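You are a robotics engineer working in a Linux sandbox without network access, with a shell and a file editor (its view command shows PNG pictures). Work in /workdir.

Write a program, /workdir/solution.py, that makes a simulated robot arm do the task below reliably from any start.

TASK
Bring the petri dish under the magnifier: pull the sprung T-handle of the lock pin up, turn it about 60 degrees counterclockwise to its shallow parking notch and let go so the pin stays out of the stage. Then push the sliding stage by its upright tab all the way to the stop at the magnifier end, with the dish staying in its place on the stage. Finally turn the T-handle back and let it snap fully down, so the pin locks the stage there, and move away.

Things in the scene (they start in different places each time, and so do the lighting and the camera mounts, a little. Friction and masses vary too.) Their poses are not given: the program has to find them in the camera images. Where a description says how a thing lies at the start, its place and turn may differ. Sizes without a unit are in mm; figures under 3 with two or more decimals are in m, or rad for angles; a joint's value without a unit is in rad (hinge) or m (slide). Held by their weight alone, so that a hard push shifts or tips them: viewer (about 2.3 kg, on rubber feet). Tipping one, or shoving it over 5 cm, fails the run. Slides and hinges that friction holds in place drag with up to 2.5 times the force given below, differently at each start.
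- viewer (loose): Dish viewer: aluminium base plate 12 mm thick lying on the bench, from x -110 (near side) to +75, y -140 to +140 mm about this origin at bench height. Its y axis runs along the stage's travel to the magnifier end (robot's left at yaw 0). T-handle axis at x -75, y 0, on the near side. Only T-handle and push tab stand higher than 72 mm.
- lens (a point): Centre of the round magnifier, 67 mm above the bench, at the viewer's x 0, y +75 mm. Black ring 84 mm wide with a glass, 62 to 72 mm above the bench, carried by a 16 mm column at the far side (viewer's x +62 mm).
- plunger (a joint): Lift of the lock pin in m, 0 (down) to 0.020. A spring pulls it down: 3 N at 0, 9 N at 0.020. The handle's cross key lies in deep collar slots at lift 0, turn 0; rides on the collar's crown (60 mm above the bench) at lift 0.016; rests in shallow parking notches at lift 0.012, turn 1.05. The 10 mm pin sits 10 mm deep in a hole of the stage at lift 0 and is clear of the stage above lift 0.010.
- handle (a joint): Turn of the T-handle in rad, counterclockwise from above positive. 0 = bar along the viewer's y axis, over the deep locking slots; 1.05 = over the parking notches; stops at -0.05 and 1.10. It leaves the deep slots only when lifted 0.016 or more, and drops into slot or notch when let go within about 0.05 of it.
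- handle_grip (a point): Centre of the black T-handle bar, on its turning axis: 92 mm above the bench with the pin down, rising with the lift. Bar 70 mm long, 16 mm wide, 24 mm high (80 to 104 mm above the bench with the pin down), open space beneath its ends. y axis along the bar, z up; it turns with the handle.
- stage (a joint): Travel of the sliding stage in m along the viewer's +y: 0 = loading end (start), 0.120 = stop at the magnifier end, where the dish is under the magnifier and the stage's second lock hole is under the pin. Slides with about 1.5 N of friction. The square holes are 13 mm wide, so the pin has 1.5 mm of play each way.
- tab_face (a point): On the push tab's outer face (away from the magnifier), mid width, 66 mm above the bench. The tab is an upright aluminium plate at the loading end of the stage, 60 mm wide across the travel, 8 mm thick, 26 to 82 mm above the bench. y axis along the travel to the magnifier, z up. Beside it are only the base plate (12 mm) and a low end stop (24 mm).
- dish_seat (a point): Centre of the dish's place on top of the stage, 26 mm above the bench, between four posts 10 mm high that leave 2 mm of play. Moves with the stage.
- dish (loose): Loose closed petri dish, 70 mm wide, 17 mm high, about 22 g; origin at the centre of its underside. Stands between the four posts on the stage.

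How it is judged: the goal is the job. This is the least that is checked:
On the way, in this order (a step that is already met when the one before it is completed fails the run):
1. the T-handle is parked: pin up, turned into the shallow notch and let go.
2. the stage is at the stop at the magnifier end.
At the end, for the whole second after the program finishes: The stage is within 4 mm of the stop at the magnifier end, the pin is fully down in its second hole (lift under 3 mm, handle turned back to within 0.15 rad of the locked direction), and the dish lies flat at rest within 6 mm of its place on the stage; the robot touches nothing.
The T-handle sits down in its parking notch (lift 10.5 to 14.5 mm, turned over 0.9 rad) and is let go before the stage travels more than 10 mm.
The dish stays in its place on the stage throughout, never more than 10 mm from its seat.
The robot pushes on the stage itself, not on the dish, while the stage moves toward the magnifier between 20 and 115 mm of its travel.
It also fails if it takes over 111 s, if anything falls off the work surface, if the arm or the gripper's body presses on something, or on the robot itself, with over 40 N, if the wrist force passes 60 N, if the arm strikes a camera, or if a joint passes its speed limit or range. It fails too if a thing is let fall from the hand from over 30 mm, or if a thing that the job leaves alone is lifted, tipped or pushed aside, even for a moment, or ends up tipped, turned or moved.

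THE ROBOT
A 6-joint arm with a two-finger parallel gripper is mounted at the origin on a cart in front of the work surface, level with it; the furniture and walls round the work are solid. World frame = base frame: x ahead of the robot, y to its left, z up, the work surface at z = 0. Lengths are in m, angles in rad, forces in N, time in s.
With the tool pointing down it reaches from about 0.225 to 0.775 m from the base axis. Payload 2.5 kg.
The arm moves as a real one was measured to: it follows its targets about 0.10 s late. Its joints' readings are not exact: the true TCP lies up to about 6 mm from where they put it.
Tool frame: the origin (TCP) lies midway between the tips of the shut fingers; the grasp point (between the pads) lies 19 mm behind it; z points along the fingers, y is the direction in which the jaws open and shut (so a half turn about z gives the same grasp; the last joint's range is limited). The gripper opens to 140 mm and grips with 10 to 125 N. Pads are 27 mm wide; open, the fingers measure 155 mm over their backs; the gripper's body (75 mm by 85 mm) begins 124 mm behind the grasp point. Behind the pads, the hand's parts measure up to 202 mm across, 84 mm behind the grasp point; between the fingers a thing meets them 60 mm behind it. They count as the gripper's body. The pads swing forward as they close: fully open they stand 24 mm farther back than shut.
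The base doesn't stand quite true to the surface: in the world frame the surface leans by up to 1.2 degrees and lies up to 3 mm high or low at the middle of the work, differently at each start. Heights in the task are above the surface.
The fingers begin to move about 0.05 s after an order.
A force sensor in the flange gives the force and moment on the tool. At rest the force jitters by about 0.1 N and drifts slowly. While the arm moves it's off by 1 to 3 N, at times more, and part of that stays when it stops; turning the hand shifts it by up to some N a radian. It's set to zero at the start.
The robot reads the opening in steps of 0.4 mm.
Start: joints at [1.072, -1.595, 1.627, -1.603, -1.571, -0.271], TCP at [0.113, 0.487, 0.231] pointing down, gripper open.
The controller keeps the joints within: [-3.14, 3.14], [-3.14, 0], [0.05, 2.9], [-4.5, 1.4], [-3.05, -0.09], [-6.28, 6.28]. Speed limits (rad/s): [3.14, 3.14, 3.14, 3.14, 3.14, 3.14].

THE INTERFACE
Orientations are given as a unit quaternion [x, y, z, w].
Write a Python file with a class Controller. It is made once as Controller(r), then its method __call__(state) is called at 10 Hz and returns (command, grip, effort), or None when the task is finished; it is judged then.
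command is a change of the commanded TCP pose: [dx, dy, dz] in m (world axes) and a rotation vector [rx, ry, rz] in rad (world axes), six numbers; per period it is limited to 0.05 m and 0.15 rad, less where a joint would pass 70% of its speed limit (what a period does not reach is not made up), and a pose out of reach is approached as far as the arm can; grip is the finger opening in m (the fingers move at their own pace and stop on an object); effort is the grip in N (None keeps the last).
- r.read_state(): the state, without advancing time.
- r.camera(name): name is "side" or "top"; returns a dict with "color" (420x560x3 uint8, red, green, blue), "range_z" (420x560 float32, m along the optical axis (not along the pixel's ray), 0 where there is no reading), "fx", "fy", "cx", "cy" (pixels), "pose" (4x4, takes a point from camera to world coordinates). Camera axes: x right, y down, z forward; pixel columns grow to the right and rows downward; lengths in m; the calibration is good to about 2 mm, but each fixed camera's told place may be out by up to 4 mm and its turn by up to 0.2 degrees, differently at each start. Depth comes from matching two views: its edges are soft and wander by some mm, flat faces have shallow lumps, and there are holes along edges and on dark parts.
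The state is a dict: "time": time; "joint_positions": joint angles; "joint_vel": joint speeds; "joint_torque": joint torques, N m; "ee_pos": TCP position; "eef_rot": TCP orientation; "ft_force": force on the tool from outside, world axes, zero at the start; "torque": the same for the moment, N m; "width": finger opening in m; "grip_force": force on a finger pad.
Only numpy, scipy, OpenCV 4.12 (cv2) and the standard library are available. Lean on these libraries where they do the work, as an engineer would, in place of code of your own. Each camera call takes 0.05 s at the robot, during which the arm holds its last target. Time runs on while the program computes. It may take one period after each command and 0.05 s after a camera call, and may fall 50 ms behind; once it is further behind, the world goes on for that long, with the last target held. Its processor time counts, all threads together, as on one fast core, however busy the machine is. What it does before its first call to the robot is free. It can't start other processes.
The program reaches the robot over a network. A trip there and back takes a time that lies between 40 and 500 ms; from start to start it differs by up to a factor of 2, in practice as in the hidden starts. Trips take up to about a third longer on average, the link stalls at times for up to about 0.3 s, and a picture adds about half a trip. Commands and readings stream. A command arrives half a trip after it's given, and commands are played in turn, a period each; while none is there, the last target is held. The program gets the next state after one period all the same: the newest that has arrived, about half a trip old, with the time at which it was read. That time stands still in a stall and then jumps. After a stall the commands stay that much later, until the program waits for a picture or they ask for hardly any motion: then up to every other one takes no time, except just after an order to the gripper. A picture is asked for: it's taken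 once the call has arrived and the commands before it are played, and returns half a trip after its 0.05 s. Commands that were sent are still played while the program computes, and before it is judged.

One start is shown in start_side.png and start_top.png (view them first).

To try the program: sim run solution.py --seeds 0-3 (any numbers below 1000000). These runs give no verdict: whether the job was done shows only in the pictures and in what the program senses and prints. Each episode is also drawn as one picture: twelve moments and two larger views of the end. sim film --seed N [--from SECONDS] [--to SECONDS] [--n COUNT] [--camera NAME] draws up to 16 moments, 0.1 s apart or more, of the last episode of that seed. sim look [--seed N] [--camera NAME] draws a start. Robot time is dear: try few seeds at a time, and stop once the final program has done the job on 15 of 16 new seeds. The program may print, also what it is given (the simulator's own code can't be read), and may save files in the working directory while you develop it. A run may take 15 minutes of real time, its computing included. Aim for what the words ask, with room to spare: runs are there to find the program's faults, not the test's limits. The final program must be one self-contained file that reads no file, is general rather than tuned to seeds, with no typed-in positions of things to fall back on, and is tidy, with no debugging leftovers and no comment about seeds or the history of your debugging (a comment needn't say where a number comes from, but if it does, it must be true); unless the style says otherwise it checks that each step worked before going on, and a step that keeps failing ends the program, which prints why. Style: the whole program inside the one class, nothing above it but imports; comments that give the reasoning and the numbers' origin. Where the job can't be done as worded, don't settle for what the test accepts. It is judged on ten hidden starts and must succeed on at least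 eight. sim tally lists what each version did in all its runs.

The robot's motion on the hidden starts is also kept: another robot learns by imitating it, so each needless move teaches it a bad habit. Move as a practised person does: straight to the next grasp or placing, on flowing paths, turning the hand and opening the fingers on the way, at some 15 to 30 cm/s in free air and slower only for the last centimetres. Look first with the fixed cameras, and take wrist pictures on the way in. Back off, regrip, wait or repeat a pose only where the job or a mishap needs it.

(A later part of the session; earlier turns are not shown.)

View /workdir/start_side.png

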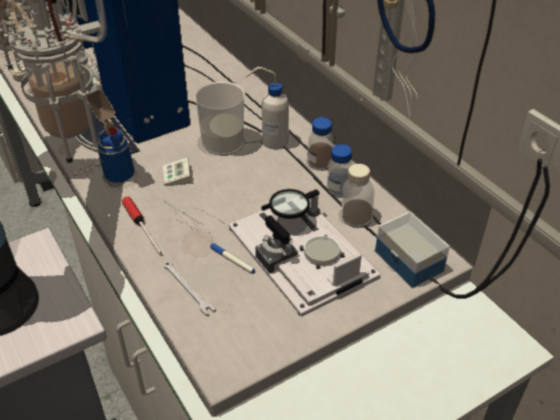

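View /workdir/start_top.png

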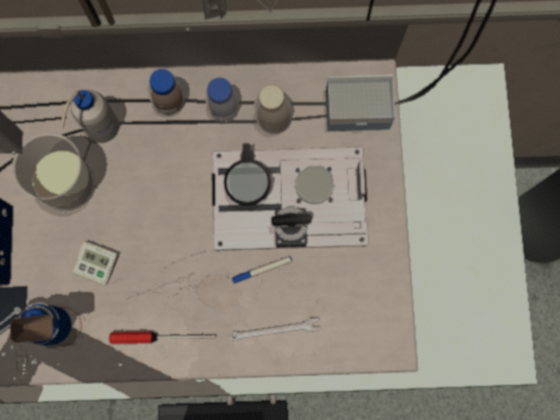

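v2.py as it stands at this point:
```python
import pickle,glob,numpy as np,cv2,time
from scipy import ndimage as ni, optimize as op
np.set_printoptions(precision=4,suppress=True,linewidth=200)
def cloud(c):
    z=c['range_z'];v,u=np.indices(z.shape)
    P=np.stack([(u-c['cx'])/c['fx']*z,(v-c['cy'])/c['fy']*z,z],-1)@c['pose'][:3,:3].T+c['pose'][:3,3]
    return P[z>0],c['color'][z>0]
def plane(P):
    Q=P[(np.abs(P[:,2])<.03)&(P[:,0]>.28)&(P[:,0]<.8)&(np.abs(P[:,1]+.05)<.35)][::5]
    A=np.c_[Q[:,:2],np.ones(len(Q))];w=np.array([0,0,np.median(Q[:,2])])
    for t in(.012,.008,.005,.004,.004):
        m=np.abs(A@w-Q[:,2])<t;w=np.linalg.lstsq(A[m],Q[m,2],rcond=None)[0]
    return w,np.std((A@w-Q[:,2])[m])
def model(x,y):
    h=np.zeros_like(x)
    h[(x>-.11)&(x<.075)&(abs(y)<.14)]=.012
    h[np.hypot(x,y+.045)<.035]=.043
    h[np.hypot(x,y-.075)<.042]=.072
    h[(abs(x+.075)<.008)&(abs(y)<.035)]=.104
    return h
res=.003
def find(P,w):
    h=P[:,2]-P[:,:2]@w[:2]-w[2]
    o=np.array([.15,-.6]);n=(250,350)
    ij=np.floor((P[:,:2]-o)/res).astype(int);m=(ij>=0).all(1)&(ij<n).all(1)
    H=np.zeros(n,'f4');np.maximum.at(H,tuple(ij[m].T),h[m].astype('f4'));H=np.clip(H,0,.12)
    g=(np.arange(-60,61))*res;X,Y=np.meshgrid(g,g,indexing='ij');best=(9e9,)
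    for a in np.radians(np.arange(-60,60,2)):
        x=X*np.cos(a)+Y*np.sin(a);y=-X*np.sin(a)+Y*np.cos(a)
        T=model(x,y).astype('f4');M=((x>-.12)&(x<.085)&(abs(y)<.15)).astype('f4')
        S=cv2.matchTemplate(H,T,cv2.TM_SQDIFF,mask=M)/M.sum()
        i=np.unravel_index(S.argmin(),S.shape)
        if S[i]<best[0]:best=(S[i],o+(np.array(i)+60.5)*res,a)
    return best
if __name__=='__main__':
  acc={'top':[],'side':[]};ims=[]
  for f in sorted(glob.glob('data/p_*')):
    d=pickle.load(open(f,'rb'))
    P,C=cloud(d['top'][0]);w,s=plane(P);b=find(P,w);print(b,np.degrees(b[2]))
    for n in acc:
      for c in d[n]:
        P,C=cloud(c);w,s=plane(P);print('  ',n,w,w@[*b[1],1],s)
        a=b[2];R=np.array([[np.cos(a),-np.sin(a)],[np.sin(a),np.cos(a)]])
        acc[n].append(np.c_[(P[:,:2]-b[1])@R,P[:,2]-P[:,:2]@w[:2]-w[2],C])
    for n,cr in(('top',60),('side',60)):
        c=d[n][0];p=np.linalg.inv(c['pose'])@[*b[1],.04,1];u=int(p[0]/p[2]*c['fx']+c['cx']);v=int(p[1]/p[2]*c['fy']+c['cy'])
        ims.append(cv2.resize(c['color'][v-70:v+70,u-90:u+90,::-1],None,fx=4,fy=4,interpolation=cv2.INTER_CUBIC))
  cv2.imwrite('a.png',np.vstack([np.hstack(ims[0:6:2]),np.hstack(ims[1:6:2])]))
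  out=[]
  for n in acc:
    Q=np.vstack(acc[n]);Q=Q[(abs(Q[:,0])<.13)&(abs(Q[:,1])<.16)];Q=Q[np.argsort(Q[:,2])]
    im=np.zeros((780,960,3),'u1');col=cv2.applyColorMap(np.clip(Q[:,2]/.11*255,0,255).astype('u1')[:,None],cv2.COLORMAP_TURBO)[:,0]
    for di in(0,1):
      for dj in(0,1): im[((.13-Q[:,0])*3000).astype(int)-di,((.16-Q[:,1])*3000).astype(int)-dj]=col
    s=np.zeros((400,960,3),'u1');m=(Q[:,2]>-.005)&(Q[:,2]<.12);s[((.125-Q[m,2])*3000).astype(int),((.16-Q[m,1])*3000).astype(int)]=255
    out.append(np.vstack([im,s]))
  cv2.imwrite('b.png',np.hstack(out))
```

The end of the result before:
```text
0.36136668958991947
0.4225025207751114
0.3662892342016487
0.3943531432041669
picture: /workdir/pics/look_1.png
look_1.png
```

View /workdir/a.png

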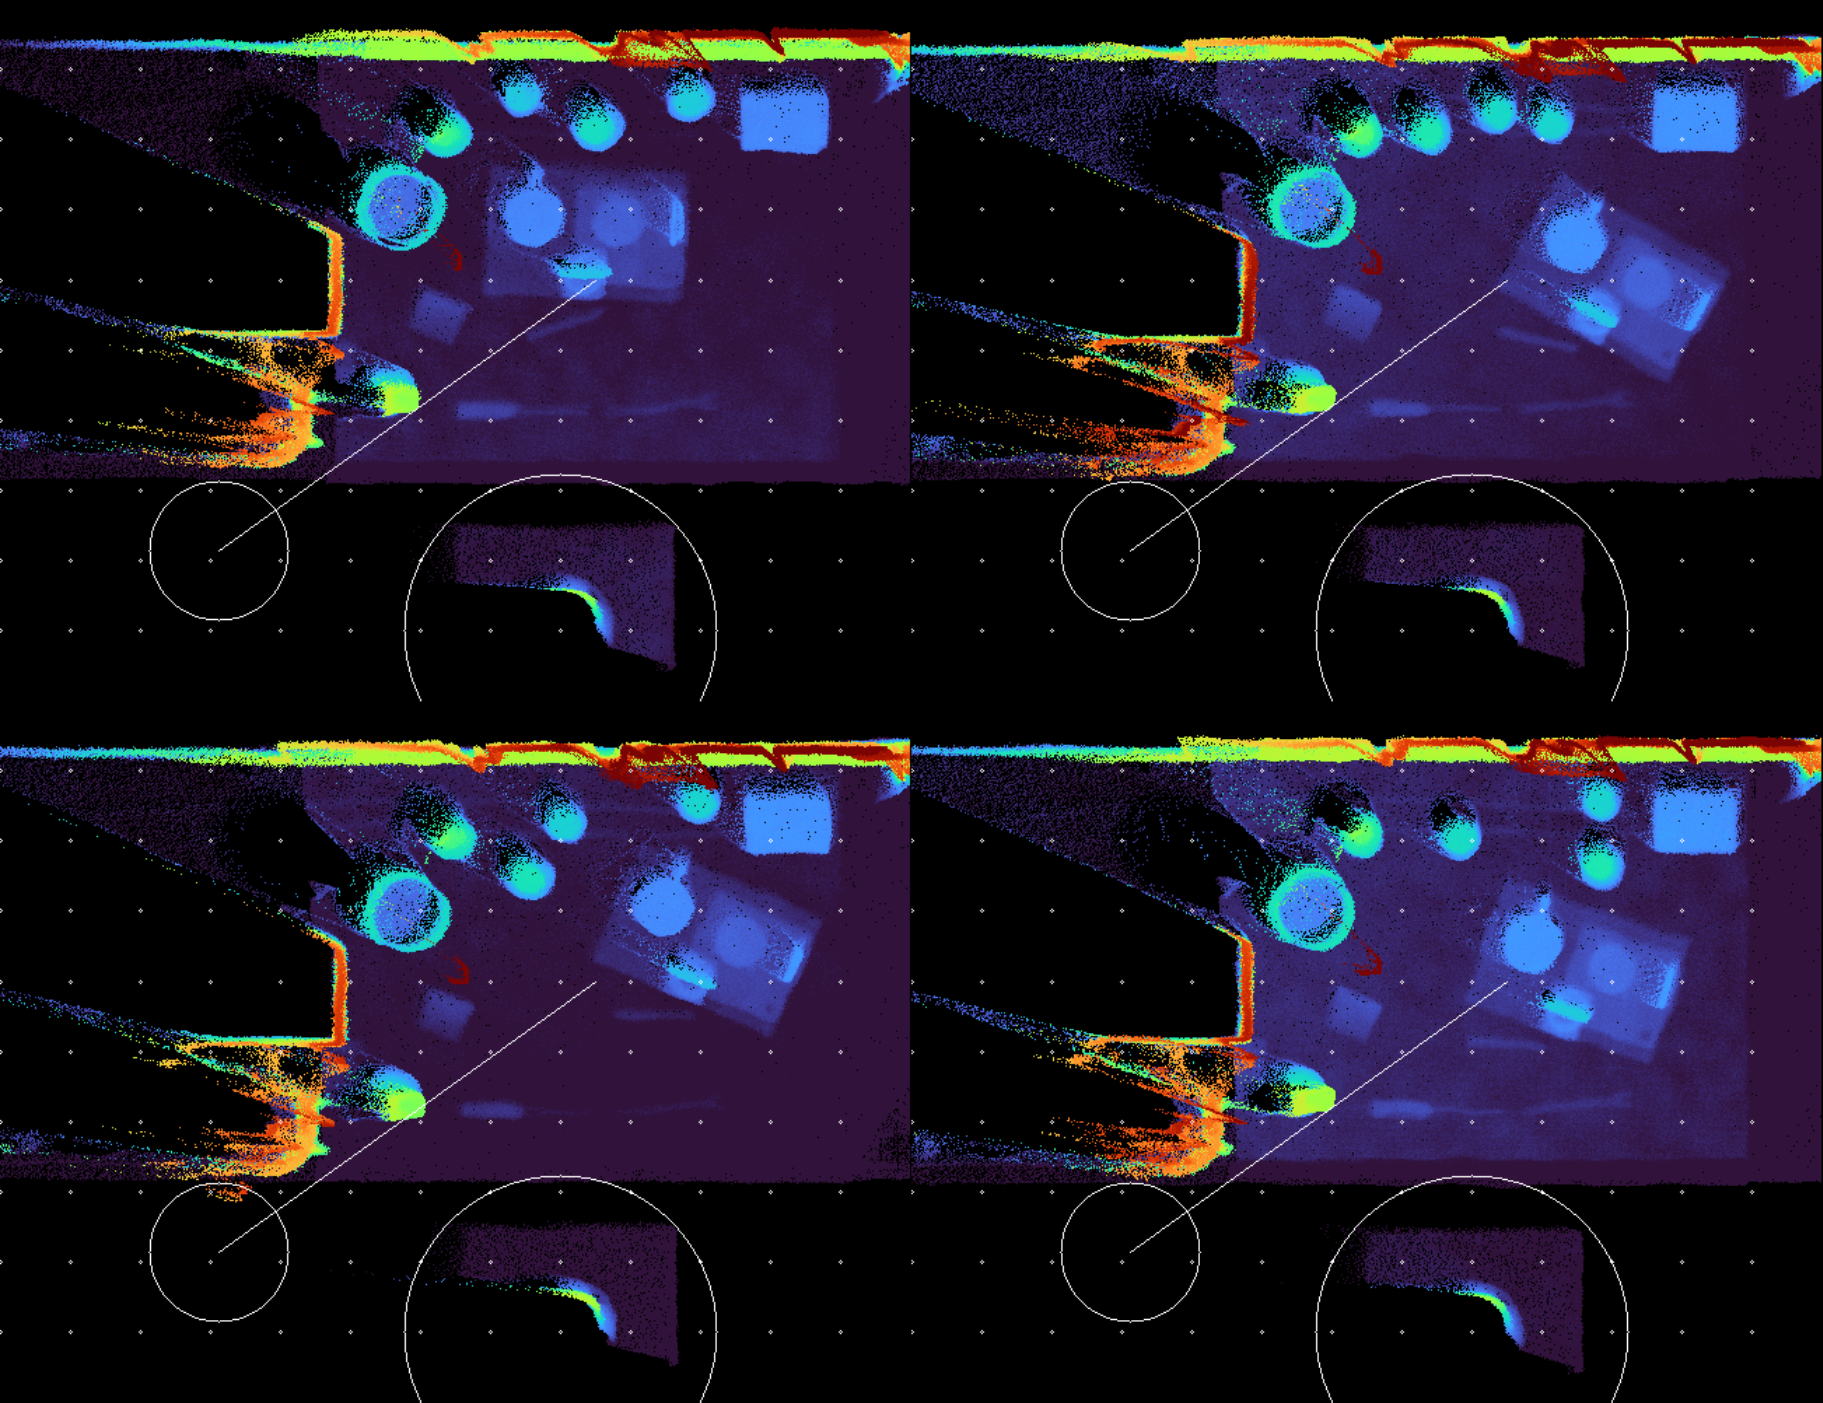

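```bash
cd /workdir; cat > v4.py <<'E'
from v2 import *
for f in sorted(glob.glob('data/p_*')):
    d=pickle.load(open(f,'rb'))
    for n in('top','side'):
        Q=cloud(d[n][0])[0]
        m=(Q[:,0]<.7)&(Q[:,0]>.42)&(Q[:,1]>0)&(Q[:,1]<.27)&(Q[:,2]>.3)
        if m.any():print(n,m.sum(),Q[m].min(0),Q[m].max(0))
        m=(Q[:,0]<.42)&(Q[:,0]>.22)&(Q[:,1]>.15)&(Q[:,1]<.28)&(Q[:,2]>.1)
        if m.any():print('  burner',n,m.sum(),Q[m].min(0),Q[m].max(0))
E
python3 v4.py
```

View /workdir/pics/look_1.png

```text
top 195 [0.514  0.1414 0.3227] [0.5951 0.2109 0.5488]
  burner top 1176 [0.3087 0.2019 0.1002] [0.3641 0.271  0.218 ]
  burner side 791 [0.3173 0.1992 0.1003] [0.3688 0.2789 0.2207]
top 613 [0.5081 0.1291 0.3002] [0.6102 0.2156 0.6001]
  burner top 1254 [0.3103 0.1939 0.1001] [0.3711 0.2795 0.2287]
  burner side 873 [0.3089 0.2033 0.1002] [0.3687 0.2798 0.228 ]
top 581 [0.4963 0.1316 0.4804] [0.5337 0.1593 0.5972]
  burner top 1163 [0.3011 0.1931 0.1   ] [0.3628 0.2647 0.2142]
  burner side 760 [0.3112 0.1978 0.1002] [0.3614 0.2781 0.2163]
top 855 [0.51   0.1292 0.309 ] [0.6085 0.2117 0.6278]
  burner top 1343 [0.3113 0.1941 0.1   ] [0.3726 0.2783 0.2305]
  burner side 812 [0.3082 0.2038 0.1004] [0.3637 0.2777 0.2272]
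top 169 [0.512  0.1367 0.4786] [0.5496 0.1598 0.5446]
  burner top 1222 [0.3031 0.2001 0.1   ] [0.3642 0.2789 0.2192]
  burner side 872 [0.3105 0.1986 0.1   ] [0.3686 0.2783 0.2257]
top 590 [0.5099 0.1278 0.3704] [0.573  0.1835 0.5995]
  burner top 1190 [0.3088 0.1953 0.1   ] [0.372  0.268  0.2223]
  burner side 1000 [0.3069 0.192  0.1   ] [0.3681 0.2778 0.236 ]
```

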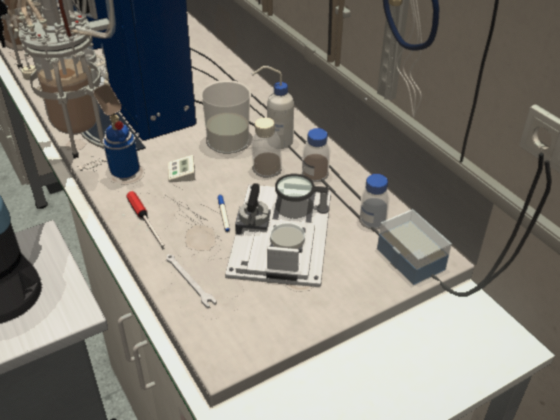

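```bash
cd /workdir; cat > exp1.py <<'E'
import numpy as np, pickle, os, cv2
from scipy import optimize as op
from scipy.spatial.transform import Rotation as Rot
from scipy.special import expit
exec(open('/workdir/v2.py').read().split("if __name__")[0])
def box(x,y,x0,x1,y0,y1): return np.maximum(np.maximum(x0-x,x-x1),np.maximum(y0-y,y-y1))
def refine(c,w,b):
    P,_=cloud(c);m=np.hypot(*(P[:,:2]-b[1]).T)<.2;P=P[m];o=c['pose'][:3,3]
    H=lambda P:P[...,2]-P[...,:2]@w[:2]-w[2]
    h=H(P);ho=H(o)
    def loc(p,z,P,h):
        q=o[:2]+(P[:,:2]-o[:2])*((ho-z)/(ho-h))[:,None]-p[:2];c,s=np.cos(p[2]),np.sin(p[2])
        return q[:,0]*c+q[:,1]*s,-q[:,0]*s+q[:,1]*c
    p0=np.r_[b[1],b[2]];x,y=loc(p0,.012,P,h);m=box(x,y,-.11,.075,-.14,.14)<.012;P=P[m];h=h[m]
    L=[(.012,lambda x,y:box(x,y,-.11,.075,-.14,.14)),(.026,lambda x,y:box(x,y,-.09,.05,-.134,.015)),(.043,lambda x,y:np.hypot(x,y+.045)-.035),
       (.056,lambda x,y:np.hypot(x+.075,y)-.029),(.072,lambda x,y:np.hypot(x,y-.075)-.042),(.072,lambda x,y:box(x,y,.04,.07,.068,.082)),(.082,lambda x,y:box(x,y,-.03,.03,-.13,-.122)),(.092,lambda x,y:box(x,y,-.083,-.067,-.035,.035)),(.104,lambda x,y:box(x,y,-.083,-.067,-.035,.035))]
    def f(p):
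        r=np.zeros(len(h))
        for z,s in L:r+=(z-r)*expit(-s(*loc(p,z,P,h))/.0013)
        return r-h
    return op.least_squares(f,p0,loss='soft_l1',f_scale=.004,x_scale=[.001,.001,.01],xtol=1e-5).x
class Controller:
    def __init__(s,r):
        s.r=r;s.g=s.run();s.log=[];s.pics={};s.grip=.14;s.eff=10;s.tag=''
    def __call__(s,st):
        s.s=st
        if not s.log:s.p=st['ee_pos'].copy();s.R=Rot.from_quat(st['eef_rot'])
        try:p,R=next(s.g)
        except StopIteration:
            pickle.dump((s.log,s.pics),open('/workdir/data/e1_%.0f.pkl'%(s.pics['pose'][0][0]*1e4),'wb'));return None
        c=np.r_[p-s.p,(R*s.R.inv()).as_rotvec()];s.p=np.array(p);s.R=R
        s.log.append(dict(st,p=s.p,q=R.as_quat(),grip=s.grip,tag=s.tag))
        return c,s.grip,s.eff
    def mv(s,pts,R,T):
        pts=[s.p]+list(pts);R0=s.R;rv=(R*R0.inv()).as_rotvec();n=int(round(T*10))
        for i in range(1,n+1):
            t=i/n;t=t*t*(3-2*t);q=np.array(pts)
            while len(q)>1:q=q[:-1]*(1-t)+q[1:]*t
            yield q[0],Rot.from_rotvec(rv*t)*R0
    def hold(s,n):
        for i in range(n):yield s.p,s.R
    def snap(s,k):
        s.pics[k]={n:s.r.camera(n) for n in('side','top')};s.pics[k]['p']=s.p;s.pics[k]['R']=s.R.as_matrix();s.pics[k]['st']=s.r.read_state()
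    def run(s):
        s.snap('start');c=s.pics['start']['top'];P,_=cloud(c);w,_=plane(P);b=find(P,w);p=refine(c,w,b)
        w2,_=plane(cloud(s.pics['start']['side'])[0])
        z0=(w@[*p[:2],1]+w2@[*p[:2],1])/3;w=(w+w2)/2
        n=np.array([-w[0],-w[1],1]);n/=np.linalg.norm(n);x=np.array([np.cos(p[2]),np.sin(p[2]),0]);x-=n*(n@x);x/=np.linalg.norm(x)
        V=np.c_[x,np.cross(n,x),n];o=np.r_[p[:2],z0];s.pics['pose']=(o,V);print(o,np.degrees(p[2]))
        W=lambda *a:o+V@np.array(a)
        Rg=Rot.from_matrix(np.c_[V[:,1],V[:,0],-n])
        s.grip=.045
        yield from s.mv([np.array([.11,.25,.3]),np.array([.3,0,.3]),W(-.075,0,.2),W(-.075,0,.125)],Rg,4.5)
        yield from s.hold(2);s.snap('hover')
        yield from s.mv([W(-.075,0,.08)],Rg,1);yield from s.hold(5);s.snap('down')
        yield from s.hold(5);F0=s.s['ft_force'].copy()
        s.tag='close'
        for i in range(35):
            s.grip=max(0,s.grip-.001);F=V.T@(s.s['ft_force']-F0)
            yield s.p+V[:,0]*np.clip(F[0]*4e-5,-.001,.001),s.R
        s.eff=30;s.grip=0
        for i in range(15):
            F=V.T@(s.s['ft_force']-F0);yield s.p+V[:,0]*np.clip(F[0]*1e-5,-.001,.001),s.R
        s.tag='wig'
        for ax in(0,1):
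            for d in(.0005,-.001,.0005):
                yield s.p+V[:,ax]*d,s.R;yield from s.hold(7)
        s.tag='lift'
        yield from s.mv([s.p+n*.018],s.R,1);yield from s.hold(8)
        s.tag='turn'
        for i in range(125):
            F=V.T@(s.s['ft_force']-F0);F[2]=0
            yield s.p+V@np.clip(F*1.5e-5,-.001,.001),Rot.from_rotvec(n*.01*(i<105))*s.R
        s.tag='lower'
        yield from s.mv([s.p-n*.006],s.R,.6);yield from s.hold(8);s.snap('held')
        s.grip=.045;yield from s.hold(10)
        yield from s.mv([s.p+n*.06],s.R,1);yield from s.hold(3);s.snap('parked');yield from s.hold(2)
E
sim run exp1.py --seeds 0-1
cat > pl.py <<'E'
import pickle,sys,numpy as np
from scipy.spatial.transform import Rotation as Rot
np.set_printoptions(precision=2,suppress=True,linewidth=200,floatmode='fixed')
log,pics=pickle.load(open(sys.argv[1],'rb'));o,V=pics['pose'];step=int(sys.argv[2])
def yaw(q):m=V.T@Rot.from_quat(q).as_matrix();return np.arctan2(m[1,1],m[0,1])
for i,l in enumerate(log):
    if i>44 and (i%step==0 or l['tag'] in sys.argv[3:]):print(i,l['tag'],'%.2f'%l['time'],V.T@(l['p']-o)*1e3,'%.3f'%yaw(l['q']),V.T@(l['ee_pos']-o)*1e3,'%.3f'%yaw(l['eef_rot']),'F',V.T@l['ft_force'],'T',V.T@l['torque'],'g %.1f w %.1f %.1f'%(l['grip']*1e3,l['width']*1e3,l['grip_force']))
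E
ls data
```

```text
seed 0: ran (41.79 s, 0.58 s of it while the program computed)
  peaks (forces smoothed over 0.04 s; joint_speed as a share of its limit): {'wrist_N': 14.64, 'joint_speed': 0.39}
  printed:
    [ 0.5298 -0.1594  0.0012] -17.619075149732904
seed 1: ran (40.23 s, 0.53 s of it while the program computed)
  peaks (forces smoothed over 0.04 s; joint_speed as a share of its limit): {'wrist_N': 10.42, 'joint_speed': 0.36}
  printed:
    [ 0.584  -0.0365 -0.0023] -3.390933862920946
seed 0 drawn, picture: /workdir/pics/film_8_0.png
seed 1 drawn, picture: /workdir/pics/film_8_1.png
2 run
e1_5298.pkl
e1_5840.pkl
p_0_866.pkl
p_1_867.pkl
p_2_868.pkl
p_3_864.pkl
p_4_901.pkl
p_5_904.pkl
```

```bash
cd /workdir; python3 pl.py data/e1_5298.pkl 2 | cut -c1-170
```

```bash
cd /workdir; python3 pl.py data/e1_5840.pkl 3| cut -c1-170; cat > sh.py <<'E'
import pickle,sys,numpy as np,cv2
rows=[]
for f in sys.argv[1:]:
    log,pics=pickle.load(open(f,'rb'));o,V=pics['pose'];r=[];r2=[]
    for k,n in(('hover','side'),('down','side'),('parked','side'),('hover','top')):
        c=pics[k][n];p=np.linalg.inv(c['pose'])@[*(o+V@[-.075,0,.17]),1];u=int(p[0]/p[2]*c['fx']+c['cx']);v=int(p[1]/p[2]*c['fy']+c['cy'])
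        sl=np.s_[v-70:v+60,u-65:u+65]
        r.append(cv2.resize(c['color'][sl][...,::-1],None,fx=4,fy=4,interpolation=cv2.INTER_CUBIC))
        z=c['range_z'][sl];h=cv2.applyColorMap(np.clip((z-p[2]+.2)/.4*255,0,255).astype('u1'),cv2.COLORMAP_TURBO);h[z==0]=0
        r2.append(cv2.resize(h,None,fx=4,fy=4,interpolation=cv2.INTER_NEAREST))
    rows+=[np.hstack(r),np.hstack(r2)]
cv2.imwrite('a.png',np.vstack(rows[:3]))
E
python3 sh.py data/e1_*
```

View /workdir/a.png

View /workdir/pics/film_8_0.png

```text
46  6.03 [-75.00  -0.00 125.00] 0.000 [-75.40   0.17 130.01] 0.001 F [0.53 0.38 0.19] T [ 0.03 -0.03  0.00] g 45.0 w 45.0 0.0
48  7.26 [-75.00   0.00 120.32] 0.000 [-75.01   0.01 125.00] -0.000 F [0.47 0.17 0.36] T [ 0.02 -0.02 -0.00] g 45.0 w 45.0 0.0
50  7.46 [-75.00  -0.00 109.16] 0.000 [-75.01   0.00 125.00] -0.000 F [0.42 0.29 0.48] T [ 0.02 -0.03  0.00] g 45.0 w 45.0 0.0
52  7.60 [-75.00  -0.00  95.84] 0.000 [-74.94  -0.00 123.86] -0.000 F [0.67 0.42 0.54] T [ 0.02 -0.03  0.00] g 45.0 w 45.0 0.0
54  7.86 [-75.00  -0.00  84.68] 0.000 [-74.92  -0.01 113.49] -0.000 F [1.01 0.25 1.06] T [-0.00 -0.03 -0.00] g 45.0 w 45.0 0.0
56  8.03 [-75.00  -0.00  80.00] 0.000 [-74.98  -0.00 102.63] -0.000 F [ 0.59 -0.11  0.27] T [ 0.03 -0.03 -0.01] g 45.0 w 45.0 0.0
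58  8.23 [-75.00  -0.00  80.00] 0.000 [-75.09   0.03  90.71] -0.000 F [0.36 0.02 0.79] T [ 0.01 -0.01  0.00] g 45.0 w 45.0 0.0
60  8.44 [-75.00  -0.00  80.00] 0.000 [-75.02   0.01  82.25] -0.000 F [ 0.15 -0.10  0.05] T [ 0.01 -0.03  0.00] g 45.0 w 45.0 0.0
62  8.65 [-75.00  -0.00  80.00] 0.000 [-75.03   0.02  80.01] -0.000 F [ 0.69 -0.03  0.15] T [ 0.02 -0.02 -0.00] g 45.0 w 45.0 0.0
64  9.83 [-75.00  -0.00  80.00] 0.000 [-75.00   0.00  80.00] -0.000 F [ 0.53 -0.02  0.43] T [ 0.00 -0.04 -0.00] g 45.0 w 45.0 0.0
66  10.05 [-75.00  -0.00  80.00] 0.000 [-75.00  -0.00  80.00] -0.000 F [ 0.54 -0.00  0.22] T [ 0.01 -0.02 -0.01] g 45.0 w 45.0 0.0
68 close 10.27 [-75.00  -0.00  80.00] 0.000 [-75.00   0.00  80.01] -0.000 F [0.51 0.30 0.23] T [ 0.01 -0.02  0.00] g 43.0 w 45.0 0.0
70 close 10.47 [-75.01  -0.00  80.00] 0.000 [-75.00  -0.00  80.00] -0.000 F [ 0.63 -0.06  0.42] T [ 0.01 -0.01 -0.01] g 41.0 w 45.0 0.0
72 close 10.68 [-75.03  -0.00  80.00] 0.000 [-74.99   0.00  80.01] -0.000 F [0.46 0.18 0.40] T [ 0.01 -0.02 -0.02] g 39.0 w 43.1 0.0
74 close 10.87 [-75.04  -0.00  80.00] 0.000 [-75.02   0.01  80.01] -0.000 F [0.61 0.18 0.35] T [ 0.01 -0.02  0.00] g 37.0 w 41.2 0.0
76 close 11.07 [-75.05  -0.00  80.00] 0.000 [-75.01  -0.01  80.01] -0.000 F [0.38 0.15 0.26] T [ 0.01 -0.01  0.01] g 35.0 w 38.9 0.0
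78 close 11.28 [-75.07  -0.00  80.00] 0.000 [-75.04   0.01  80.00] 0.000 F [0.32 0.05 0.25] T [ 0.01 -0.02 -0.00] g 33.0 w 37.0 0.0
80 close 11.46 [-75.07   0.00  80.00] 0.000 [-75.04  -0.00  80.00] -0.000 F [0.74 0.11 0.43] T [-0.01 -0.03  0.00] g 31.0 w 35.2 0.0
82 close 11.67 [-75.09   0.00  80.00] 0.000 [-75.05   0.00  80.01] -0.000 F [ 0.45 -0.11  0.39] T [ 0.01 -0.03 -0.00] g 29.0 w 33.6 0.0
84 close 11.84 [-75.09   0.00  80.00] 0.000 [-75.07   0.00  80.01] -0.000 F [ 0.48 -0.05  0.30] T [-0.01 -0.03 -0.02] g 27.0 w 32.1 0.0
86 close 12.01 [-75.08   0.00  80.00] 0.000 [-75.08   0.00  80.00] -0.000 F [ 0.68 -0.06  0.10] T [ 0.01 -0.03 -0.01] g 25.0 w 29.9 0.0
88 close 12.25 [-75.08   0.00  80.00] 0.000 [-75.09   0.01  80.01] -0.000 F [0.65 0.22 0.31] T [ 0.01 -0.03 -0.01] g 23.0 w 28.0 0.0
90 close 12.46 [-75.09   0.00  80.00] 0.000 [-75.08  -0.00  80.01] -0.000 F [0.40 0.18 0.21] T [-0.00 -0.02 -0.00] g 21.0 w 26.1 0.0
92 close 12.68 [-75.18   0.00  80.00] 0.000 [-75.21  -0.02  79.99] -0.000 F [-1.54  0.01  2.27] T [-0.07  0.75 -0.04] g 19.0 w 23.1 1.1
94 close 12.88 [-75.48   0.00  80.00] 0.000 [-75.34  -0.06  80.01] -0.000 F [-3.69  0.16  3.89] T [-0.09  1.42 -0.04] g 17.0 w 21.5 2.0
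96 close 13.07 [-75.92   0.00  80.00] 0.000 [-75.54  -0.07  80.02] -0.000 F [-5.97  0.06  6.73] T [-0.08  2.35 -0.01] g 15.0 w 19.3 3.4
98 close 13.28 [-76.61   0.00  80.00] 0.000 [-75.89  -0.11  80.03] -0.000 F [-8.58 -0.18  8.92] T [-0.09  3.20  0.01] g 13.0 w 17.4 4.7
100 close 13.47 [-77.41   0.00  80.00] 0.000 [-76.34  -0.11  80.07] 0.000 F [-10.12  -0.25  11.22] T [-0.04  3.72  0.05] g 11.0 w 15.9 10.3
102 close 13.64 [-77.87   0.00  80.00] 0.000 [-76.69  -0.10  80.10] 0.000 F [-8.13 -0.34  9.18] T [-0.07  3.08  0.05] g 0.0 w 15.9 9.7
104 close 13.87 [-78.01   0.00  80.00] 0.000 [-77.27  -0.10  80.14] 0.000 F [-5.70 -0.18  7.60] T [-0.08  2.18  0.04] g 0.0 w 15.9 9.6
106 close 14.03 [-78.13   0.00  80.00] 0.000 [-77.76  -0.11  80.18] 0.000 F [-5.27 -0.17 10.42] T [-0.02  2.20  0.04] g 0.0 w 14.4 33.6
108 close 14.26 [-78.22   0.00  80.00] 0.000 [-78.03  -0.10  80.25] 0.000 F [-3.60  0.02  6.91] T [-0.03  1.45  0.03] g 0.0 w 14.4 33.3
110 close 14.47 [-78.29   0.00  80.00] 0.000 [-78.12  -0.09  80.25] 0.000 F [-2.95 -0.02  6.56] T [-0.04  1.25  0.04] g 0.0 w 14.4 33.3
112 close 14.68 [-78.35   0.00  80.00] 0.000 [-78.19  -0.09  80.25] 0.000 F [-2.52  0.02  5.98] T [-0.03  1.08  0.03] g 0.0 w 14.4 33.3
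114 close 14.88 [-78.41   0.00  80.00] 0.000 [-78.23  -0.09  80.26] 0.000 F [-2.16 -0.01  5.73] T [-0.04  0.94  0.04] g 0.0 w 14.4 33.3
116 close 15.07 [-78.46   0.00  80.00] 0.000 [-78.28  -0.09  80.26] 0.000 F [-2.01  0.05  5.43] T [-0.03  0.85  0.04] g 0.0 w 14.4 33.2
118 wig 15.27 [-77.96   0.00  80.00] 0.000 [-78.32  -0.09  80.27] 0.000 F [-1.61 -0.11  5.39] T [-0.05  0.74  0.05] g 0.0 w 14.4 33.2
120 wig 15.47 [-77.96   0.00  80.00] 0.000 [-78.35  -0.08  80.27] 0.000 F [-1.42 -0.16  4.91] T [-0.05  0.64  0.05] g 0.0 w 14.4 33.2
122 wig 15.68 [-77.96   0.00  80.00] 0.000 [-78.13  -0.06  80.25] 0.000 F [-2.60  0.21  6.65] T [0.04 1.28 0.03] g 0.0 w 14.4 33.3
124 wig 15.86 [-77.96   0.00  80.00] 0.000 [-78.08  -0.07  80.23] 0.000 F [-3.27  0.30  6.88] T [0.05 1.44 0.03] g 0.0 w 14.4 33.3
126 wig 16.03 [-78.96   0.00  80.00] 0.000 [-78.06  -0.06  80.24] 0.000 F [-3.20  0.30  6.98] T [0.06 1.43 0.03] g 0.0 w 14.4 33.3
128 wig 16.27 [-78.96   0.00  80.00] 0.000 [-78.07  -0.06  80.24] 0.000 F [-3.29  0.36  6.97] T [0.07 1.44 0.03] g 0.0 w 14.4 33.3
130 wig 16.40 [-78.96   0.00  80.00] 0.000 [-78.22  -0.11  80.25] 0.000 F [-2.25  0.00  5.85] T [0.03 0.98 0.05] g 0.0 w 14.4 33.3
132 wig 16.60 [-78.96   0.00  80.00] 0.000 [-78.68  -0.08  80.29] -0.000 F [1.13 0.10 2.98] T [-0.04 -0.20  0.04] g 0.0 w 14.4 33.0
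134 wig 16.85 [-78.46   0.00  80.00] 0.000 [-78.69  -0.07  80.28] 0.000 F [0.97 0.33 2.95] T [-0.05 -0.21  0.03] g 0.0 w 14.4 33.0
136 wig 17.07 [-78.46   0.00  80.00] 0.000 [-78.68  -0.10  80.29] -0.000 F [0.89 0.40 2.78] T [-0.04 -0.22  0.03] g 0.0 w 14.4 33.0
138 wig 17.26 [-78.46   0.00  80.00] 0.000 [-78.51  -0.04  80.27] 0.000 F [-0.23  0.29  4.19] T [-0.01  0.30  0.03] g 0.0 w 14.4 33.1
140 wig 17.43 [-78.46   0.00  80.00] 0.000 [-78.38  -0.05  80.27] 0.000 F [-1.03  0.21  4.77] T [0.04 0.64 0.02] g 0.0 w 14.4 33.2
142 wig 17.66 [-78.46   0.50  80.00] 0.000 [-78.38  -0.06  80.26] 0.000 F [-1.14  0.28  4.81] T [0.05 0.62 0.05] g 0.0 w 14.4 33.2
144 wig 17.83 [-78.46   0.50  80.00] 0.000 [-78.38  -0.07  80.26] 0.000 F [-1.25  0.26  4.66] T [0.03 0.64 0.04] g 0.0 w 14.4 33.2
146 wig 18.06 [-78.46   0.50  80.00] 0.000 [-78.37   0.11  80.28] -0.000 F [-0.99 -0.71  4.55] T [-0.32  0.63  0.04] g 0.0 w 14.4 33.2
148 wig 18.27 [-78.46   0.50  80.00] 0.000 [-78.39   0.23  80.27] -0.000 F [-1.15 -1.23  4.44] T [-0.57  0.62  0.02] g 0.0 w 14.4 33.1
150 wig 18.38 [-78.46  -0.50  80.00] 0.000 [-78.38   0.21  80.28] -0.000 F [-1.21 -1.15  4.61] T [-0.54  0.63  0.03] g 0.0 w 14.4 33.1
152 wig 18.64 [-78.46  -0.50  80.00] 0.000 [-78.37   0.21  80.28] -0.000 F [-1.20 -1.44  4.75] T [-0.55  0.63  0.02] g 0.0 w 14.4 33.1
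154 wig 18.87 [-78.46  -0.50  80.00] 0.000 [-78.38  -0.20  80.26] -0.000 F [-1.02  0.64  4.96] T [0.18 0.63 0.04] g 0.0 w 14.4 33.2
156 wig 19.04 [-78.46  -0.50  80.00] 0.000 [-78.38  -0.37  80.26] 0.000 F [-0.96  1.37  5.10] T [0.56 0.62 0.03] g 0.0 w 14.4 33.2
158 wig 19.25 [-78.46   0.00  80.00] 0.000 [-78.38  -0.37  80.26] 0.000 F [-0.87  1.51  5.24] T [0.54 0.64 0.03] g 0.0 w 14.4 33.2
160 wig 19.48 [-78.46   0.00  80.00] 0.000 [-78.38  -0.37  80.26] 0.000 F [-0.91  1.40  4.95] T [0.54 0.63 0.03] g 0.0 w 14.4 33.2
162 wig 19.67 [-78.46   0.00  80.00] 0.000 [-78.38  -0.14  80.26] 0.000 F [-1.21  0.80  5.02] T [0.22 0.63 0.02] g 0.0 w 14.4 33.2
164 wig 19.84 [-78.46   0.00  80.00] 0.000 [-78.38  -0.06  80.26] 0.000 F [-0.91  0.36  5.04] T [0.05 0.63 0.01] g 0.0 w 14.4 33.2
166 lift 20.07 [-78.46   0.00  81.87] 0.000 [-78.37  -0.06  80.26] 0.000 F [-0.99  0.21  5.12] T [0.04 0.63 0.04] g 0.0 w 14.4 33.2
168 lift 20.26 [-78.46   0.00  86.34] 0.000 [-78.38  -0.07  80.27] 0.000 F [-0.92  0.36  5.13] T [0.05 0.62 0.02] g 0.0 w 14.4 33.2
170 lift 20.48 [-78.46   0.00  91.66] 0.000 [-78.53  -0.02  80.41] 0.000 F [ 0.82  0.02 -1.84] T [-0.08 -0.02  0.04] g 0.0 w 14.4 32.6
172 lift 20.67 [-78.46   0.00  96.13] 0.000 [-78.62   0.01  82.72] -0.000 F [ 1.74 -0.10 -5.46] T [-0.18 -0.53  0.02] g 0.0 w 14.4 32.3
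174 lift 20.87 [-78.46   0.00  98.00] 0.000 [-78.63  -0.02  87.45] -0.000 F [ 1.78 -0.59 -6.68] T [-0.27 -0.68  0.03] g 0.0 w 14.4 32.2
176 lift 21.08 [-78.46   0.00  98.00] 0.000 [-78.64  -0.00  92.95] -0.000 F [ 2.50 -0.97 -8.15] T [-0.32 -0.86  0.04] g 0.0 w 14.4 32.0
178 lift 21.27 [-78.46   0.00  98.00] 0.000 [-78.66   0.01  96.47] -0.000 F [ 2.53 -0.33 -8.91] T [-0.34 -0.99  0.02] g 0.0 w 14.4 31.9
180 lift 21.45 [-78.46   0.00  98.00] 0.000 [-78.69   0.00  97.46] -0.000 F [ 2.56 -0.46 -9.38] T [-0.35 -0.93  0.03] g 0.0 w 14.4 31.9
182 lift 21.62 [-78.46   0.00  98.00] 0.000 [-78.69   0.01  97.52] -0.000 F [ 2.54 -0.43 -9.56] T [-0.36 -1.01  0.03] g 0.0 w 14.4 31.9
184 turn 21.88 [-78.40  -0.02  98.00] 0.020 [-78.69  -0.00  97.51] -0.000 F [ 2.60 -0.67 -9.89] T [-0.36 -1.03  0.02] g 0.0 w 14.4 31.9
186 turn 22.07 [-78.34  -0.04  98.00] 0.040 [-78.69   0.01  97.51] -0.000 F [ 2.81 -0.43 -9.38] T [-0.36 -1.02  0.03] g 0.0 w 14.4 31.9
188 turn 22.15 [-78.28  -0.06  98.00] 0.060 [-78.69   0.01  97.52] -0.000 F [ 2.33 -0.41 -9.58] T [-0.37 -1.04  0.03] g 0.0 w 14.4 31.9
190 turn 22.46 [-78.22  -0.07  98.00] 0.080 [-78.61   0.00  97.51] 0.024 F [ 2.48 -0.09 -9.57] T [-0.27 -1.05 -0.03] g 0.0 w 14.4 31.9
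192 turn 22.68 [-78.16  -0.10  98.00] 0.100 [-78.55  -0.00  97.51] 0.040 F [ 2.54 -0.88 -9.80] T [-0.25 -1.08 -0.05] g 0.0 w 14.4 31.9
194 turn 22.84 [-78.11  -0.11  98.00] 0.120 [-78.49   0.01  97.51] 0.056 F [ 2.55 -0.02 -9.60] T [-0.18 -1.08 -0.04] g 0.0 w 14.4 31.9
196 turn 23.04 [-78.06  -0.12  98.00] 0.140 [-78.42   0.02  97.53] 0.076 F [ 2.34 -0.57 -9.34] T [-0.15 -1.12 -0.04] g 0.0 w 14.4 31.9
198 turn 23.27 [-78.02  -0.14  98.00] 0.160 [-78.35   0.00  97.53] 0.099 F [ 1.85 -0.17 -9.65] T [-0.08 -1.12 -0.05] g 0.0 w 14.4 31.9
200 turn 23.48 [-77.98  -0.14  98.00] 0.180 [-78.28   0.02  97.53] 0.119 F [ 2.03 -0.16 -9.55] T [-0.03 -1.15 -0.04] g 0.0 w 14.4 31.9
202 turn 23.66 [-77.93  -0.16  98.00] 0.200 [-78.22   0.02  97.53] 0.138 F [ 1.77 -0.33 -9.69] T [ 0.02 -1.17 -0.03] g 0.0 w 14.4 31.9
204 turn 23.88 [-77.90  -0.16  98.00] 0.220 [-78.22   0.03  97.51] 0.159 F [ 1.59 -0.02 -9.05] T [ 0.05 -1.09 -0.05] g 0.0 w 14.4 31.9
206 turn 24.03 [-77.87  -0.16  98.00] 0.240 [-78.18   0.03  97.50] 0.175 F [ 1.48 -0.01 -9.90] T [ 0.09 -1.10 -0.04] g 0.0 w 14.4 31.9
208 turn 24.06 [-77.84  -0.17  98.00] 0.260 [-78.18   0.03  97.50] 0.178 F [  1.50   0.11 -10.12] T [ 0.10 -1.10 -0.04] g 0.0 w 14.4 31.9
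210 turn 24.47 [-77.82  -0.17  98.00] 0.280 [-78.05   0.06  97.53] 0.217 F [ 1.20 -0.01 -9.28] T [ 0.20 -1.17 -0.03] g 0.0 w 14.4 31.9
212 turn 24.67 [-77.81  -0.17  98.00] 0.300 [-78.02   0.07  97.52] 0.234 F [ 0.82  0.56 -9.39] T [ 0.25 -1.21 -0.04] g 0.0 w 14.4 31.9
214 turn 24.88 [-77.80  -0.16  98.00] 0.320 [-77.97   0.09  97.53] 0.256 F [ 1.05  0.61 -9.32] T [ 0.29 -1.28 -0.05] g 0.0 w 14.4 31.9
216 turn 25.06 [-77.78  -0.15  98.00] 0.340 [-77.94   0.11  97.53] 0.274 F [ 1.43  0.40 -9.48] T [ 0.33 -1.32 -0.04] g 0.0 w 14.4 31.9
218 turn 25.27 [-77.76  -0.15  98.00] 0.360 [-77.88   0.11  97.56] 0.294 F [ 1.39  0.18 -9.72] T [ 0.41 -1.40 -0.04] g 0.0 w 14.4 31.9
220 turn 25.48 [-77.74  -0.14  98.00] 0.380 [-77.91   0.12  97.54] 0.315 F [ 1.11  0.72 -9.57] T [ 0.38 -1.29 -0.03] g 0.0 w 14.4 31.9
222 turn 25.64 [-77.73  -0.13  98.00] 0.400 [-77.89   0.15  97.55] 0.332 F [ 0.79  0.67 -9.48] T [ 0.42 -1.34 -0.04] g 0.0 w 14.4 31.9
224 turn 25.78 [-77.72  -0.11  98.00] 0.420 [-77.85   0.16  97.55] 0.346 F [ 0.91  0.90 -9.05] T [ 0.47 -1.37 -0.04] g 0.0 w 14.4 31.9
226 turn 26.02 [-77.72  -0.09  98.00] 0.440 [-77.80   0.19  97.56] 0.369 F [ 0.87  0.65 -9.03] T [ 0.53 -1.44 -0.04] g 0.0 w 14.4 31.9
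228 turn 26.24 [-77.71  -0.09  98.00] 0.460 [-77.77   0.21  97.56] 0.392 F [ 0.64  0.42 -9.35] T [ 0.56 -1.48 -0.03] g 0.0 w 14.4 31.9
230 turn 26.46 [-77.70  -0.08  98.00] 0.480 [-77.73   0.24  97.59] 0.414 F [ 0.80  0.51 -9.36] T [ 0.60 -1.55 -0.03] g 0.0 w 14.4 31.9
232 turn 26.65 [-77.69  -0.07  98.00] 0.500 [-77.69   0.28  97.60] 0.433 F [ 0.90  0.60 -9.61] T [ 0.64 -1.63 -0.03] g 0.0 w 14.4 31.9
234 turn 26.86 [-77.69  -0.06  98.00] 0.520 [-77.74   0.28  97.56] 0.454 F [ 0.32  0.20 -9.50] T [ 0.57 -1.51 -0.03] g 0.0 w 14.4 31.8
236 turn 26.92 [-77.69  -0.05  98.00] 0.540 [-77.72   0.29  97.57] 0.459 F [ 0.59  0.47 -9.62] T [ 0.58 -1.54 -0.04] g 0.0 w 14.4 31.8
238 turn 27.25 [-77.68  -0.04  98.00] 0.560 [-77.66   0.32  97.59] 0.493 F [ 0.96  0.60 -9.81] T [ 0.68 -1.64 -0.05] g 0.0 w 14.4 31.8
240 turn 27.48 [-77.68  -0.02  98.00] 0.580 [-77.62   0.35  97.61] 0.516 F [ 0.57  0.78 -9.11] T [ 0.73 -1.71 -0.03] g 0.0 w 14.4 31.8
242 turn 27.68 [-77.69  -0.01  98.00] 0.600 [-77.67   0.33  97.60] 0.535 F [-0.34  0.41 -9.69] T [ 0.62 -1.46 -0.04] g 0.0 w 14.4 31.8
244 turn 27.84 [-77.71  -0.00  98.00] 0.620 [-77.67   0.36  97.59] 0.552 F [-0.24  0.29 -9.38] T [ 0.68 -1.56 -0.04] g 0.0 w 14.4 31.8
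246 turn 27.99 [-77.73  -0.00  98.00] 0.640 [-77.64   0.37  97.59] 0.567 F [-0.17  0.26 -9.38] T [ 0.71 -1.59 -0.03] g 0.0 w 14.4 31.8
248 turn 28.27 [-77.75   0.00  98.00] 0.660 [-77.62   0.42  97.61] 0.595 F [-0.17  0.37 -9.77] T [ 0.77 -1.70 -0.04] g 0.0 w 14.4 31.8
250 turn 28.42 [-77.78  -0.00  98.00] 0.680 [-77.70   0.40  97.58] 0.609 F [-0.73  0.06 -9.02] T [ 0.68 -1.50 -0.03] g 0.0 w 14.4 31.9
252 turn 28.66 [-77.81  -0.00  98.00] 0.700 [-77.68   0.41  97.60] 0.634 F [ 0.10  0.21 -9.19] T [ 0.75 -1.62 -0.05] g 0.0 w 14.4 31.8
254 turn 28.88 [-77.84  -0.00  98.00] 0.720 [-77.68   0.45  97.61] 0.655 F [-0.58  0.02 -9.51] T [ 0.81 -1.69 -0.04] g 0.0 w 14.4 31.8
256 turn 29.06 [-77.88  -0.01  98.00] 0.740 [-77.76   0.41  97.58] 0.674 F [-0.86 -0.02 -9.15] T [ 0.70 -1.53 -0.04] g 0.0 w 14.4 31.8
258 turn 29.26 [-77.92  -0.03  98.00] 0.760 [-77.77   0.44  97.58] 0.694 F [-0.74 -0.23 -9.46] T [ 0.78 -1.62 -0.03] g 0.0 w 14.4 31.8
260 turn 29.46 [-77.96  -0.04  98.00] 0.780 [-77.81   0.43  97.59] 0.714 F [-1.41 -0.40 -9.47] T [ 0.68 -1.42 -0.04] g 0.0 w 14.4 31.8
262 turn 29.68 [-78.02  -0.06  98.00] 0.800 [-77.85   0.43  97.58] 0.735 F [-1.06 -0.48 -9.68] T [ 0.76 -1.56 -0.05] g 0.0 w 14.4 31.8
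264 turn 29.88 [-78.07  -0.07  98.00] 0.820 [-77.85   0.43  97.60] 0.755 F [-1.02  0.09 -9.45] T [ 0.83 -1.64 -0.04] g 0.0 w 14.4 31.8
266 turn 30.07 [-78.13  -0.09  98.00] 0.840 [-77.95   0.40  97.57] 0.774 F [-1.11 -0.88 -9.30] T [ 0.74 -1.50 -0.04] g 0.0 w 14.4 31.8
268 turn 30.15 [-78.19  -0.12  98.00] 0.860 [-77.96   0.40  97.58] 0.783 F [-1.36 -0.80 -9.04] T [ 0.79 -1.54 -0.05] g 0.0 w 14.4 31.8
270 turn 30.42 [-78.24  -0.15  98.00] 0.880 [-78.08   0.38  97.56] 0.810 F [-1.27 -0.92 -9.39] T [ 0.74 -1.42 -0.03] g 0.0 w 14.4 31.9
272 turn 30.67 [-78.30  -0.18  98.00] 0.900 [-78.09   0.41  97.59] 0.835 F [-1.45 -0.86 -9.09] T [ 0.85 -1.57 -0.04] g 0.0 w 14.4 31.8
274 turn 30.88 [-78.38  -0.21  98.00] 0.920 [-78.20   0.36  97.56] 0.855 F [-1.92 -1.14 -8.98] T [ 0.81 -1.41 -0.04] g 0.0 w 14.4 31.8
276 turn 31.06 [-78.45  -0.25  98.00] 0.940 [-78.21   0.37  97.57] 0.874 F [-1.70 -1.11 -9.21] T [ 0.90 -1.52 -0.04] g 0.0 w 14.4 31.8
278 turn 31.23 [-78.53  -0.28  98.00] 0.960 [-78.33   0.31  97.54] 0.891 F [-1.83 -0.78 -9.47] T [ 0.81 -1.38 -0.02] g 0.0 w 14.4 31.8
280 turn 31.48 [-78.60  -0.32  98.00] 0.980 [-78.36   0.33  97.56] 0.915 F [-1.88 -0.94 -9.15] T [ 0.95 -1.51 -0.03] g 0.0 w 14.4 31.8
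282 turn 31.68 [-78.69  -0.37  98.00] 1.000 [-78.48   0.27  97.55] 0.935 F [-2.24 -1.26 -9.23] T [ 0.91 -1.38 -0.05] g 0.0 w 14.4 31.8
284 turn 31.82 [-78.78  -0.41  98.00] 1.020 [-78.50   0.27  97.55] 0.950 F [-1.88 -1.04 -8.95] T [ 0.98 -1.47 -0.03] g 0.0 w 14.4 31.8
286 turn 32.07 [-78.86  -0.45  98.00] 1.040 [-78.62   0.23  97.55] 0.975 F [-2.44 -1.25 -9.16] T [ 0.95 -1.37 -0.04] g 0.0 w 14.4 31.8
288 turn 32.23 [-78.96  -0.50  98.00] 1.050 [-78.70   0.19  97.54] 0.991 F [-3.03 -1.72 -9.36] T [ 0.86 -1.22 -0.06] g 0.0 w 14.4 31.8
290 turn 32.47 [-79.07  -0.56  98.00] 1.050 [-78.82   0.13  97.54] 1.015 F [-3.13 -1.86 -9.15] T [ 0.94 -1.26 -0.05] g 0.0 w 14.4 31.8
292 turn 32.67 [-79.17  -0.63  98.00] 1.050 [-78.92   0.10  97.53] 1.035 F [-2.90 -2.27 -9.03] T [ 0.92 -1.23 -0.06] g 0.0 w 14.4 31.8
294 turn 32.88 [-79.28  -0.70  98.00] 1.050 [-79.07   0.03  97.52] 1.049 F [-3.26 -2.28 -9.01] T [ 0.90 -1.24 -0.04] g 0.0 w 14.4 31.8
296 turn 33.08 [-79.40  -0.77  98.00] 1.050 [-79.17  -0.04  97.53] 1.050 F [-3.16 -2.12 -8.81] T [ 0.90 -1.26 -0.05] g 0.0 w 14.4 31.8
298 turn 33.27 [-79.51  -0.84  98.00] 1.050 [-79.27  -0.11  97.53] 1.050 F [-3.02 -2.26 -8.87] T [ 0.90 -1.26 -0.06] g 0.0 w 14.4 31.8
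300 turn 33.44 [-79.62  -0.91  98.00] 1.050 [-79.35  -0.18  97.54] 1.050 F [-3.05 -1.99 -8.78] T [ 0.89 -1.29 -0.03] g 0.0 w 14.4 31.8
302 turn 33.65 [-79.73  -0.98  98.00] 1.050 [-79.47  -0.26  97.53] 1.050 F [-3.05 -1.97 -8.88] T [ 0.90 -1.28 -0.03] g 0.0 w 14.4 31.8
304 turn 33.79 [-79.84  -1.04  98.00] 1.050 [-79.55  -0.30  97.53] 1.050 F [-3.07 -2.16 -8.82] T [ 0.88 -1.30 -0.02] g 0.0 w 14.4 31.8
306 turn 34.07 [-79.95  -1.12  98.00] 1.050 [-79.70  -0.40  97.54] 1.050 F [-3.13 -2.26 -9.18] T [ 0.88 -1.32 -0.01] g 0.0 w 14.4 31.8
308 lower 34.25 [-80.01  -1.16  97.56] 1.050 [-79.79  -0.48  97.54] 1.050 F [-2.97 -2.33 -8.86] T [ 0.86 -1.34 -0.02] g 0.0 w 14.4 31.8
310 lower 34.39 [-80.01  -1.16  95.00] 1.050 [-79.87  -0.51  97.54] 1.050 F [-2.88 -2.21 -8.93] T [ 0.87 -1.35 -0.02] g 0.0 w 14.4 31.8
312 lower 34.67 [-80.01  -1.16  92.44] 1.050 [-80.02  -0.62  97.54] 1.050 F [-2.80 -2.08 -8.76] T [ 0.88 -1.35 -0.01] g 0.0 w 14.4 31.8
314 lower 34.86 [-80.01  -1.16  92.00] 1.050 [-80.03  -0.64  97.15] 1.050 F [-2.93 -1.82 -8.48] T [ 0.89 -1.30  0.00] g 0.0 w 14.4 31.8
316 lower 35.08 [-80.01  -1.16  92.00] 1.050 [-80.03  -0.63  94.65] 1.050 F [-2.81 -2.09 -8.08] T [ 0.92 -1.24 -0.00] g 0.0 w 14.4 31.9
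318 lower 35.27 [-80.01  -1.16  92.00] 1.050 [-79.92  -0.67  92.35] 1.050 F [-4.41 -2.04 -1.78] T [ 1.00 -0.82 -0.01] g 0.0 w 14.4 32.5
320 lower 35.48 [-80.01  -1.16  92.00] 1.050 [-79.75  -0.69  92.18] 1.050 F [-6.36 -1.39  2.59] T [ 1.20 -0.09 -0.01] g 0.0 w 14.4 33.0
322 lower 35.64 [-80.01  -1.16  92.00] 1.050 [-79.75  -0.70  92.19] 1.050 F [-5.85 -1.49  2.87] T [ 1.19 -0.10 -0.03] g 45.0 w 14.4 33.0
324 lower 36.80 [-80.01  -1.16  92.00] 1.050 [-79.75  -0.70  92.19] 1.050 F [-6.12 -1.40  2.85] T [ 1.20 -0.10 -0.01] g 45.0 w 14.4 33.0
326 lower 37.02 [-80.01  -1.16  92.00] 1.050 [-79.91  -0.98  92.10] 1.050 F [-6.66 -4.44 -0.03] T [-0.17  0.25 -0.02] g 45.0 w 22.3 0.0
328 lower 37.19 [-80.01  -1.16  92.00] 1.050 [-80.01  -1.15  92.01] 1.050 F [-6.51 -4.49  0.17] T [-0.15  0.21 -0.01] g 45.0 w 45.0 0.0
330 lower 37.41 [-80.01  -1.16  92.00] 1.050 [-80.00  -1.15  92.01] 1.050 F [-6.57 -4.34  0.16] T [-0.16  0.22 -0.01] g 45.0 w 45.0 0.0
332 lower 37.63 [-80.01  -1.16  93.68] 1.050 [-79.99  -1.15  92.01] 1.050 F [-6.38 -4.57  0.26] T [-0.15  0.22 -0.01] g 45.0 w 45.0 0.0
334 lower 37.83 [-80.01  -1.16 104.96] 1.050 [-80.00  -1.16  92.01] 1.050 F [-6.57 -4.46  0.20] T [-0.16  0.22 -0.01] g 45.0 w 45.0 0.0
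336 lower 38.02 [-80.01  -1.16 122.00] 1.050 [-80.05  -1.14  92.07] 1.050 F [-6.79 -4.53 -0.10] T [-0.18  0.22 -0.02] g 45.0 w 45.0 0.0
338 lower 38.23 [-80.01  -1.16 139.04] 1.050 [-80.11  -1.14  97.86] 1.050 F [-6.28 -4.85 -0.34] T [-0.14  0.20 -0.00] g 45.0 w 45.0 0.0
340 lower 38.43 [-80.01  -1.16 150.32] 1.050 [-80.02  -1.16 112.06] 1.050 F [-6.17 -5.30 -0.42] T [-0.15  0.22 -0.02] g 45.0 w 45.0 0.0
342 lower 38.60 [-80.01  -1.16 152.00] 1.050 [-79.97  -1.16 126.66] 1.050 F [-7.20 -4.66 -1.22] T [-0.15  0.22 -0.02] g 45.0 w 45.0 0.0
344 lower 38.81 [-80.01  -1.16 152.00] 1.050 [-79.93  -1.18 143.04] 1.050 F [-6.68 -4.38 -0.25] T [-0.15  0.22 -0.02] g 45.0 w 45.0 0.0
346 lower 40.01 [-80.01  -1.16 152.00] 1.050 [-80.01  -1.15 152.01] 1.050 F [-7.11 -4.20 -0.41] T [-0.13  0.21 -0.03] g 45.0 w 45.0 0.0
```

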